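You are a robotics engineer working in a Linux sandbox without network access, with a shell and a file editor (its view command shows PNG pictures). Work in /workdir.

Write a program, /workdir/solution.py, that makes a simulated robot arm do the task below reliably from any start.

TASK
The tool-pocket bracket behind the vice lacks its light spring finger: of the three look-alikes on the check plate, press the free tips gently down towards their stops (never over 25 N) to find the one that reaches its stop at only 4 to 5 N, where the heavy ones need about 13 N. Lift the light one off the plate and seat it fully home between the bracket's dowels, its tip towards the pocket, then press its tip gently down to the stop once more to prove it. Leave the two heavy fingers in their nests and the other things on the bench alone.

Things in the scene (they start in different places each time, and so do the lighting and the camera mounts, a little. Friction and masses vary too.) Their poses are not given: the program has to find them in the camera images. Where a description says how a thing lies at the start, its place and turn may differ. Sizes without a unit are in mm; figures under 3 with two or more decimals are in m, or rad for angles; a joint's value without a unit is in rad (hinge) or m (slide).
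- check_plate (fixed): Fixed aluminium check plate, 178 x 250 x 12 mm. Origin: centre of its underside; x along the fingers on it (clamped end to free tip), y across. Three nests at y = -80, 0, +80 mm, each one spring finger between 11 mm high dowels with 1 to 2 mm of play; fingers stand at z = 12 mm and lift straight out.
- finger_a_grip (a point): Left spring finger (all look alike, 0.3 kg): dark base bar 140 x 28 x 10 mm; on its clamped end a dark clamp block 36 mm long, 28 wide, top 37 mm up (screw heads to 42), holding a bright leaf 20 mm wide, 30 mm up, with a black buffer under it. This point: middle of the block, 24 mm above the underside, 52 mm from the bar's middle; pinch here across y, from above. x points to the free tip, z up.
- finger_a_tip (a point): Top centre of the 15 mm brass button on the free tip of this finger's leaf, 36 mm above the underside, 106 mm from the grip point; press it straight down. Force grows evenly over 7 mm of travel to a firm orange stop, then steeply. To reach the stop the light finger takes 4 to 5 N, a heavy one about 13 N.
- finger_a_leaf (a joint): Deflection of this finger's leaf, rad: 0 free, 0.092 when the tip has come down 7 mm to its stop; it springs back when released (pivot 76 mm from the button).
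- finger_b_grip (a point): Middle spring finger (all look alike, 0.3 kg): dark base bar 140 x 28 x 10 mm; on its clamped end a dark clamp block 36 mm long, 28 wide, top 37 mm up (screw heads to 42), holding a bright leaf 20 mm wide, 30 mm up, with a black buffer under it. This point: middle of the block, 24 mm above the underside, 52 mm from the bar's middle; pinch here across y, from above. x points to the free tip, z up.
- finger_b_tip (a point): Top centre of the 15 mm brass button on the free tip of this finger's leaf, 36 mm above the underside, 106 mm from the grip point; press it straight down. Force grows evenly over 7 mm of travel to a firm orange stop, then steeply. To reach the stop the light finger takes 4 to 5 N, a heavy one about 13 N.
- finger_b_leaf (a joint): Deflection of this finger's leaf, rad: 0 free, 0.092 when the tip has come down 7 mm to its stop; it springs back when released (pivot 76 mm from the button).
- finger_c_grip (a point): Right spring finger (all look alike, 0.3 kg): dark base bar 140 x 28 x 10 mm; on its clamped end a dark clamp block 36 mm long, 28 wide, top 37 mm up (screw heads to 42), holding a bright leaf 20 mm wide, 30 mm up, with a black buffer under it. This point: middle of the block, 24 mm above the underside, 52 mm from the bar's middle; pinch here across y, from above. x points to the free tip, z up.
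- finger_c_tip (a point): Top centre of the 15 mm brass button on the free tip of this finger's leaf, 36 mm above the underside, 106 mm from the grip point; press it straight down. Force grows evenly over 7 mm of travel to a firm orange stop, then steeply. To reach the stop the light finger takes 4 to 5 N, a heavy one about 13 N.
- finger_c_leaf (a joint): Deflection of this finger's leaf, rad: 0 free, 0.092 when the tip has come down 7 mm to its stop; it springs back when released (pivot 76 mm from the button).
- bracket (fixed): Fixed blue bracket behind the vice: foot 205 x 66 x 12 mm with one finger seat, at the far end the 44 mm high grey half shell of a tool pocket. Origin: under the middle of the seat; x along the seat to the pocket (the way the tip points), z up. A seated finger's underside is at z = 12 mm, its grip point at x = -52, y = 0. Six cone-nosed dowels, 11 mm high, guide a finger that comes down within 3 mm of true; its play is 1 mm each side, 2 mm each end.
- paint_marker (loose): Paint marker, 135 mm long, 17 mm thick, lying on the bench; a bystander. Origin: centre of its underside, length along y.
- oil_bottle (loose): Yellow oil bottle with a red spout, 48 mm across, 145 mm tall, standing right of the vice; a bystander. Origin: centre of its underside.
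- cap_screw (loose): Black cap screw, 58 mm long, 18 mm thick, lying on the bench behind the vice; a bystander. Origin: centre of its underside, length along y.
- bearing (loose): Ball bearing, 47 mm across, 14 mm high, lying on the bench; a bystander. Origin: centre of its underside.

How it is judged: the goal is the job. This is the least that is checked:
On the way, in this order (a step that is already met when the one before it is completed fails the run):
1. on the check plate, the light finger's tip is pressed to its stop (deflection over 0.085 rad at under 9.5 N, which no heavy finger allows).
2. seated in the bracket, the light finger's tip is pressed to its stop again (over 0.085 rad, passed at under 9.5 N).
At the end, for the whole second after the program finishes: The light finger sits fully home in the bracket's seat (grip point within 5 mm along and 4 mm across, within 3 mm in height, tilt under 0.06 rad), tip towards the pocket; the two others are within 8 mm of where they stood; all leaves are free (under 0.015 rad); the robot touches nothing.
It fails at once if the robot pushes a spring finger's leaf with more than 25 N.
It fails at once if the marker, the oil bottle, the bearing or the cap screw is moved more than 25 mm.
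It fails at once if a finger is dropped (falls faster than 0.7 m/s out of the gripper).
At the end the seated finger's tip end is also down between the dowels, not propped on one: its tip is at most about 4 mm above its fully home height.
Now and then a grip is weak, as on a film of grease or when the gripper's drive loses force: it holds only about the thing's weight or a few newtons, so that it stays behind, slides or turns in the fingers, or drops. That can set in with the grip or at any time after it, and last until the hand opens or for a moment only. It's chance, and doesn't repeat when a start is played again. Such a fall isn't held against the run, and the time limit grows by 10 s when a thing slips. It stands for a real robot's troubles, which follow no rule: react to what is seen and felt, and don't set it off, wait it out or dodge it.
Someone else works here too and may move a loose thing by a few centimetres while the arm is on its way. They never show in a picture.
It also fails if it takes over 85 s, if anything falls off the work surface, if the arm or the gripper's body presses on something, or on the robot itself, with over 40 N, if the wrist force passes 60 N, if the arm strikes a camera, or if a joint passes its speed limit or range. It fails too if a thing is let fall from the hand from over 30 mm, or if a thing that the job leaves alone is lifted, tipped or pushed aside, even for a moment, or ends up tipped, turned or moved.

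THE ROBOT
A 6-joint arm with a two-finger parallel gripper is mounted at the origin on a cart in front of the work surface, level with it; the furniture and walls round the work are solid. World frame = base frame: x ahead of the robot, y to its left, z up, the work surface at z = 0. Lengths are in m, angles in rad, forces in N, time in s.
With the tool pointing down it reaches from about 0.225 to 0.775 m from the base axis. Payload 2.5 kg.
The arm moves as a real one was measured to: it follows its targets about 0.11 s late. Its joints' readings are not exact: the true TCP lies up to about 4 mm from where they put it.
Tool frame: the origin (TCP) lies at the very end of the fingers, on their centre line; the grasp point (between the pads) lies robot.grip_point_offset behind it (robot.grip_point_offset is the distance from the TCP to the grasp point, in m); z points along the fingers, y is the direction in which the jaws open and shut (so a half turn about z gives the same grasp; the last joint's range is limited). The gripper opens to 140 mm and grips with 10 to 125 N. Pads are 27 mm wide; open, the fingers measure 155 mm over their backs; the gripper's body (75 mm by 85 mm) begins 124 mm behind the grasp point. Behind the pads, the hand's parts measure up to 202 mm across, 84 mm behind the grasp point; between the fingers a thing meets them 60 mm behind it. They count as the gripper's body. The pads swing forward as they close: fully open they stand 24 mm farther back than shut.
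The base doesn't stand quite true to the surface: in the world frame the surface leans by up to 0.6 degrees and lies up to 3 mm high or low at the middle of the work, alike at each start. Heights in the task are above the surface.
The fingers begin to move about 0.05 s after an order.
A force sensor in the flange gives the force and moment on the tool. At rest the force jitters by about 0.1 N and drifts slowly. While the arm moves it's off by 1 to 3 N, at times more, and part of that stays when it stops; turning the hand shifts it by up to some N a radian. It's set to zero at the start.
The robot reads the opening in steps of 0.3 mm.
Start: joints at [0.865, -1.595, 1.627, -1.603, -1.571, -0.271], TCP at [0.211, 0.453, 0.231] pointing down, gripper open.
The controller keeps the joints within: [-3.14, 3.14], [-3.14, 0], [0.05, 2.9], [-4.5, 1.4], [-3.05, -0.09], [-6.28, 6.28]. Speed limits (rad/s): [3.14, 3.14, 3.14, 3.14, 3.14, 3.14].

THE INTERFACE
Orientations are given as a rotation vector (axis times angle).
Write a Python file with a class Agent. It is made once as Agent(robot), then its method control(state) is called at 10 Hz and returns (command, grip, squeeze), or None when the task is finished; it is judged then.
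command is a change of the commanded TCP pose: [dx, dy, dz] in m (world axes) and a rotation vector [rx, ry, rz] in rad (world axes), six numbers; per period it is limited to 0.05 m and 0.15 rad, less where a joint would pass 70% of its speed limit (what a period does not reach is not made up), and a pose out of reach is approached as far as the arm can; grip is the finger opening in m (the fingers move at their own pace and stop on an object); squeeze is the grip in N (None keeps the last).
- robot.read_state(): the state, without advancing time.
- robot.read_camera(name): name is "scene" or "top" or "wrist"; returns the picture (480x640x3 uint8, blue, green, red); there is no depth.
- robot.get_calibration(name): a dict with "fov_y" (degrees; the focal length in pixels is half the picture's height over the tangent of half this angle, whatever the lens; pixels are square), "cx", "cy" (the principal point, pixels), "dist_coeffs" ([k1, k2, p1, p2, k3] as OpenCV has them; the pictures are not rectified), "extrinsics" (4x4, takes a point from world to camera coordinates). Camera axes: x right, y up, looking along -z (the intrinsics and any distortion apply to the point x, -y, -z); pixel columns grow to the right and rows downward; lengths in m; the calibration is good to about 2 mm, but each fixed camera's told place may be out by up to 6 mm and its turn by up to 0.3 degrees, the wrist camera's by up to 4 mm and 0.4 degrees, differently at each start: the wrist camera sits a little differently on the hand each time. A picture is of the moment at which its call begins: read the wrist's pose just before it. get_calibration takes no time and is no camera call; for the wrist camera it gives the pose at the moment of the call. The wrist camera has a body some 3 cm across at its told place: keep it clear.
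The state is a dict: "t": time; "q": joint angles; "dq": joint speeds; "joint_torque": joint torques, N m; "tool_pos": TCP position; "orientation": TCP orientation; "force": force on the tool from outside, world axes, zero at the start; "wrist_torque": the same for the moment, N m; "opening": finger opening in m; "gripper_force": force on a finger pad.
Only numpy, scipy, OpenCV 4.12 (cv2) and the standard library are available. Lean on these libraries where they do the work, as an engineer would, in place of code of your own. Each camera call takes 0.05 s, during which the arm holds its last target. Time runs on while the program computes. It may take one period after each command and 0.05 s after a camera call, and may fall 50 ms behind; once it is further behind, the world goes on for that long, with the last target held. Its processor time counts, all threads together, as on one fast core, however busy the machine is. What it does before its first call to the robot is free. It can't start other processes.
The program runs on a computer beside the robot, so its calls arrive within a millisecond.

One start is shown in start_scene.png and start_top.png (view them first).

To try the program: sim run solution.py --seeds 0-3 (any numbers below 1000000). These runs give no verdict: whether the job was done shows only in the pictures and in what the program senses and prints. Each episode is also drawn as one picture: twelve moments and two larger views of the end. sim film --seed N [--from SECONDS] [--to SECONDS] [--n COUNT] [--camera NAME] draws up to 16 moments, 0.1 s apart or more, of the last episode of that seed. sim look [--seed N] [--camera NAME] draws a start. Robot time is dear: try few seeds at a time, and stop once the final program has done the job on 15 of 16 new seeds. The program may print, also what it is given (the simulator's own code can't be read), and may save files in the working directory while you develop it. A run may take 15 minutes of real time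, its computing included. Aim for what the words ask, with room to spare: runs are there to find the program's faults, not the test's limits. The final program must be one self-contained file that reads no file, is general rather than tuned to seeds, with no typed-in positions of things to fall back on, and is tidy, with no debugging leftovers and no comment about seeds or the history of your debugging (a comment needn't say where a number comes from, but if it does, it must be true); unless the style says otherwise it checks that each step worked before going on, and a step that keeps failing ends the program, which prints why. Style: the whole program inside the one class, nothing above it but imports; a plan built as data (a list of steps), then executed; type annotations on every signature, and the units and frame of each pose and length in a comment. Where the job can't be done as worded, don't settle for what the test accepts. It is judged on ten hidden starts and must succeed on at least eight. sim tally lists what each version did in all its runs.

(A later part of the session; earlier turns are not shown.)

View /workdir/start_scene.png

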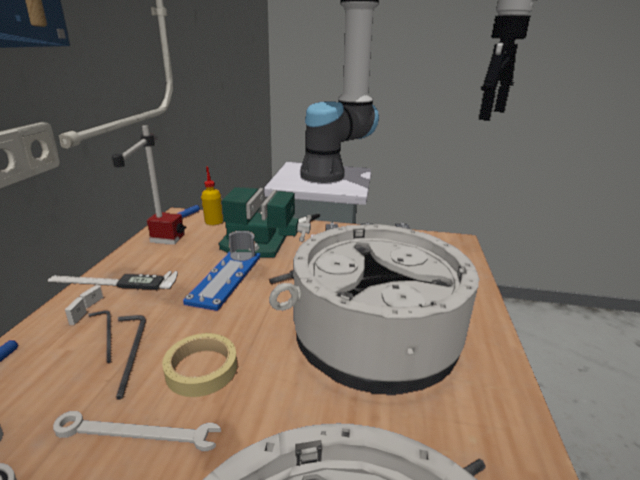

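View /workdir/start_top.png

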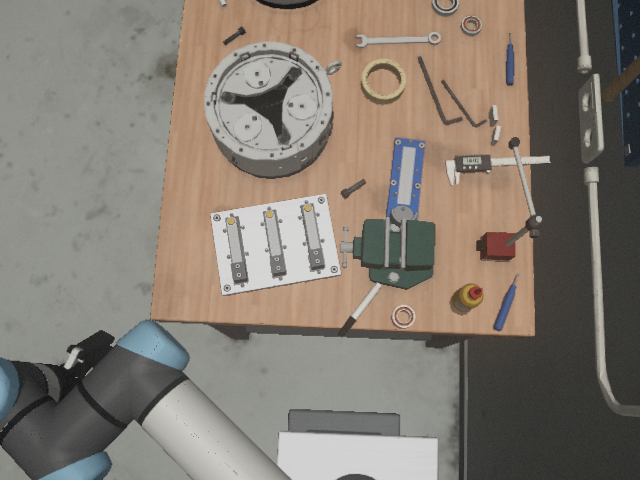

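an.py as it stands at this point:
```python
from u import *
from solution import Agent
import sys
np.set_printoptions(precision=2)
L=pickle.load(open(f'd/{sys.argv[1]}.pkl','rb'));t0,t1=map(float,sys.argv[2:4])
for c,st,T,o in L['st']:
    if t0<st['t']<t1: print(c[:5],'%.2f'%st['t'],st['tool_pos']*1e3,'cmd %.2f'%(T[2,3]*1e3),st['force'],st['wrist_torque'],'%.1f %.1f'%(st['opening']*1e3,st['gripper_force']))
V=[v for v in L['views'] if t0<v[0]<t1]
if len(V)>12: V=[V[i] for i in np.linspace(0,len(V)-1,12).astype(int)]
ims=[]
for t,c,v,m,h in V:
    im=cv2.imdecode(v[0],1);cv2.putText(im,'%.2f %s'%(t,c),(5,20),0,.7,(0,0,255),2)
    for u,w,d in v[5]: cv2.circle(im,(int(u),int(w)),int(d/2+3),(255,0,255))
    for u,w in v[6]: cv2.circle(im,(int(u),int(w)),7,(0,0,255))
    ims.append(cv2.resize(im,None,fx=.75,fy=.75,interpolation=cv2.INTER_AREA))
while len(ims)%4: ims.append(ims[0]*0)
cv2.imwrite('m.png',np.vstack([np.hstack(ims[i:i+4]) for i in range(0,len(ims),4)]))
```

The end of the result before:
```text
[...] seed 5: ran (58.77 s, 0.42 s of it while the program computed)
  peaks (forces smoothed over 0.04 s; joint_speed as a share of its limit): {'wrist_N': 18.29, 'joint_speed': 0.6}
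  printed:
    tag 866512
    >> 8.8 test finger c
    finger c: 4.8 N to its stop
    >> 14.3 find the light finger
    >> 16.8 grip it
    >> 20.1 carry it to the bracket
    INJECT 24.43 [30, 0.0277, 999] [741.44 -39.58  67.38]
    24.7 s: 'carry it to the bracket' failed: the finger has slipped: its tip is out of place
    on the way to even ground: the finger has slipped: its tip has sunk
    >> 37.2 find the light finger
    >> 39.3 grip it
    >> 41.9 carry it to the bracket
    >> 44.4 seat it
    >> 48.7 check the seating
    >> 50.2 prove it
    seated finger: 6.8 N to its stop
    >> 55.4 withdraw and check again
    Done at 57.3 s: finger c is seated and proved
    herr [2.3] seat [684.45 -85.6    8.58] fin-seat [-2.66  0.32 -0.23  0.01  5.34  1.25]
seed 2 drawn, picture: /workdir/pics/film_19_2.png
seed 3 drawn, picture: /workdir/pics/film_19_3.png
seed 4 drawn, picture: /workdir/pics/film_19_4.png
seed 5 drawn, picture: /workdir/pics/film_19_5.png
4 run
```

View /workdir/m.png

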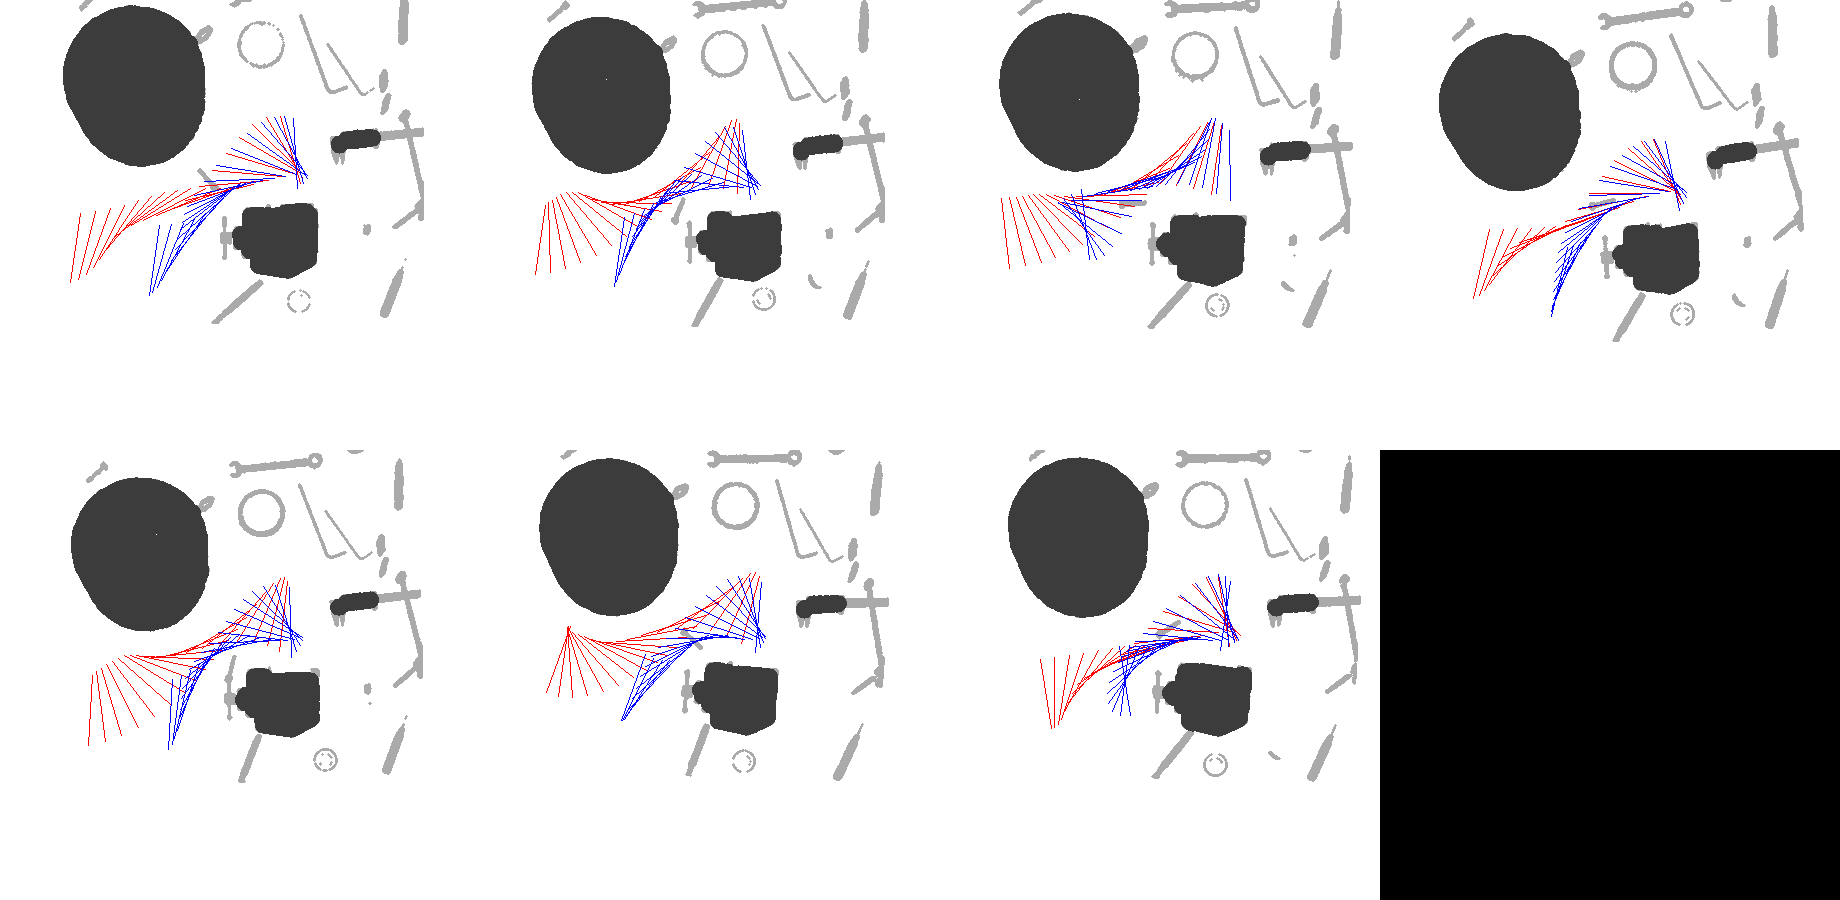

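```bash
cd /workdir; python3 an.py 842247 21.9 38 | awk 'NR%2==0 && NR<60' ; cp m.png m1.png; python3 an.py 603467 23.1 31 >/dev/null; cp m.png m2.png
```

View /workdir/m1.png

View /workdir/m2.png

```text
carry 22.11 [495.8  305.84  68.79] cmd 69.17 [-1.18  1.79 -1.58] [0.69 0.11 0.04] 27.8 4.0
carry 22.41 [511.96 265.89  70.11] cmd 69.17 [-1.46  8.15 10.37] [ 4.08 -0.02  0.48] 25.1 71.4
carry 22.61 [512.61 264.43  70.37] cmd 69.17 [-2.58  9.29  9.64] [ 4.15 -0.    0.45] 25.1 71.5
carry 22.81 [512.34 263.3   69.73] cmd 69.17 [-2.83 12.35 14.69] [5.17 0.08 0.57] 25.1 71.9
carry 23.06 [512.17 262.49  69.7 ] cmd 75.87 [-2.71 13.06 16.87] [ 5.42 -0.14  0.59] 25.1 72.1
carry 23.36 [510.92 259.8   73.51] cmd 75.87 [-0.69 -0.03 -3.63] [ 0.03  0.11 -0.  ] 25.1 71.2
carry 23.56 [510.97 260.31  74.11] cmd 75.87 [-0.59 -1.23 -4.39] [-0.12  0.19 -0.02] 25.1 71.2
carry 23.76 [511.89 262.33  75.77] cmd 73.73 [-1.24 -0.75 -4.2 ] [-0.06  0.17 -0.01] 25.1 71.2
carry 23.96 [511.95 262.41  73.67] cmd 69.46 [-0.61 -0.87 -3.81] [-0.08  0.19 -0.  ] 25.1 71.2
carry 24.16 [512.06 262.55  69.58] cmd 65.18 [-0.33  0.36 -1.23] [0.34 0.06 0.05] 25.1 71.4
carry 24.36 [512.37 262.89  65.73] cmd 65.73 [-0.88  1.37  2.53] [ 0.93 -0.07  0.14] 25.1 71.8
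carry 24.56 [512.71 263.22  65.91] cmd 65.73 [0.01 0.79 1.23] [ 0.82 -0.16  0.12] 27.5 13.7
carry 24.76 [512.72 263.25  66.21] cmd 64.08 [0.05 0.85 0.43] [ 0.82 -0.3   0.1 ] 27.5 11.9
carry 24.96 [512.8  263.29  64.69] cmd 60.79 [-0.13  1.28  2.89] [ 0.94 -0.13  0.14] 27.5 12.1
carry 25.16 [512.8  263.37  61.55] cmd 57.50 [-0.81  1.76  3.1 ] [1.01 0.01 0.16] 27.5 12.3
carry 25.36 [512.78 263.27  58.26] cmd 54.20 [-1.8   1.09  2.86] [0.81 0.04 0.11] 27.5 12.3
carry 25.56 [512.79 263.17  54.98] cmd 50.91 [-1.7   0.02  4.81] [0.55 0.07 0.08] 27.5 12.3
carry 25.76 [512.81 263.06  51.72] cmd 47.62 [-1.27 -0.44  4.86] [0.32 0.11 0.05] 27.5 12.4
carry 25.96 [512.84 262.94  48.47] cmd 48.47 [-1.56 -1.11  6.28] [0.04 0.19 0.01] 27.5 12.5
carry 26.16 [513.08 263.    48.62] cmd 48.47 [-0.   -0.91  0.2 ] [ 0.18 -0.1  -0.01] 35.3 0.2
carry 26.36 [513.16 263.2   48.99] cmd 48.47 [-0.52  0.29  1.15] [0.52 0.04 0.07] 35.9 1.9
carry 26.56 [513.42 263.15  49.17] cmd 48.47 [ 0.12 -0.54  1.57] [ 0.42 -0.44  0.04] 27.5 66.1
carry 26.76 [513.42 263.15  49.16] cmd 50.35 [ 0.38 -0.59  1.5 ] [ 0.44 -0.44  0.04] 27.5 66.1
carry 27.06 [513.09 263.02  51.7 ] cmd 65.32 [-0.03  0.65 -2.07] [ 0.48 -0.16  0.03] 27.1 65.7
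carry 27.36 [512.58 262.8   67.09] cmd 87.77 [-1.43  0.   -7.13] [-0.08  0.3  -0.02] 26.8 66.1
carry 27.66 [512.83 262.87  88.22] cmd 95.26 [-0.79 -1.12 -4.49] [-0.09  0.24 -0.01] 26.8 66.2
carry 27.96 [512.37 262.81  95.08] cmd 95.26 [ 0.08 -0.67 -4.65] [-0.09  0.13 -0.02] 26.8 66.2
carry 28.26 [501.68 261.74  95.2 ] cmd 95.26 [ 1.71 -1.6  -4.3 ] [-0.11 -0.05 -0.04] 26.8 66.2
carry 28.56 [474.3  259.71  95.3 ] cmd 95.26 [ 2.82 -1.11 -3.37] [-0.17 -0.2  -0.04] 26.8 66.4
```

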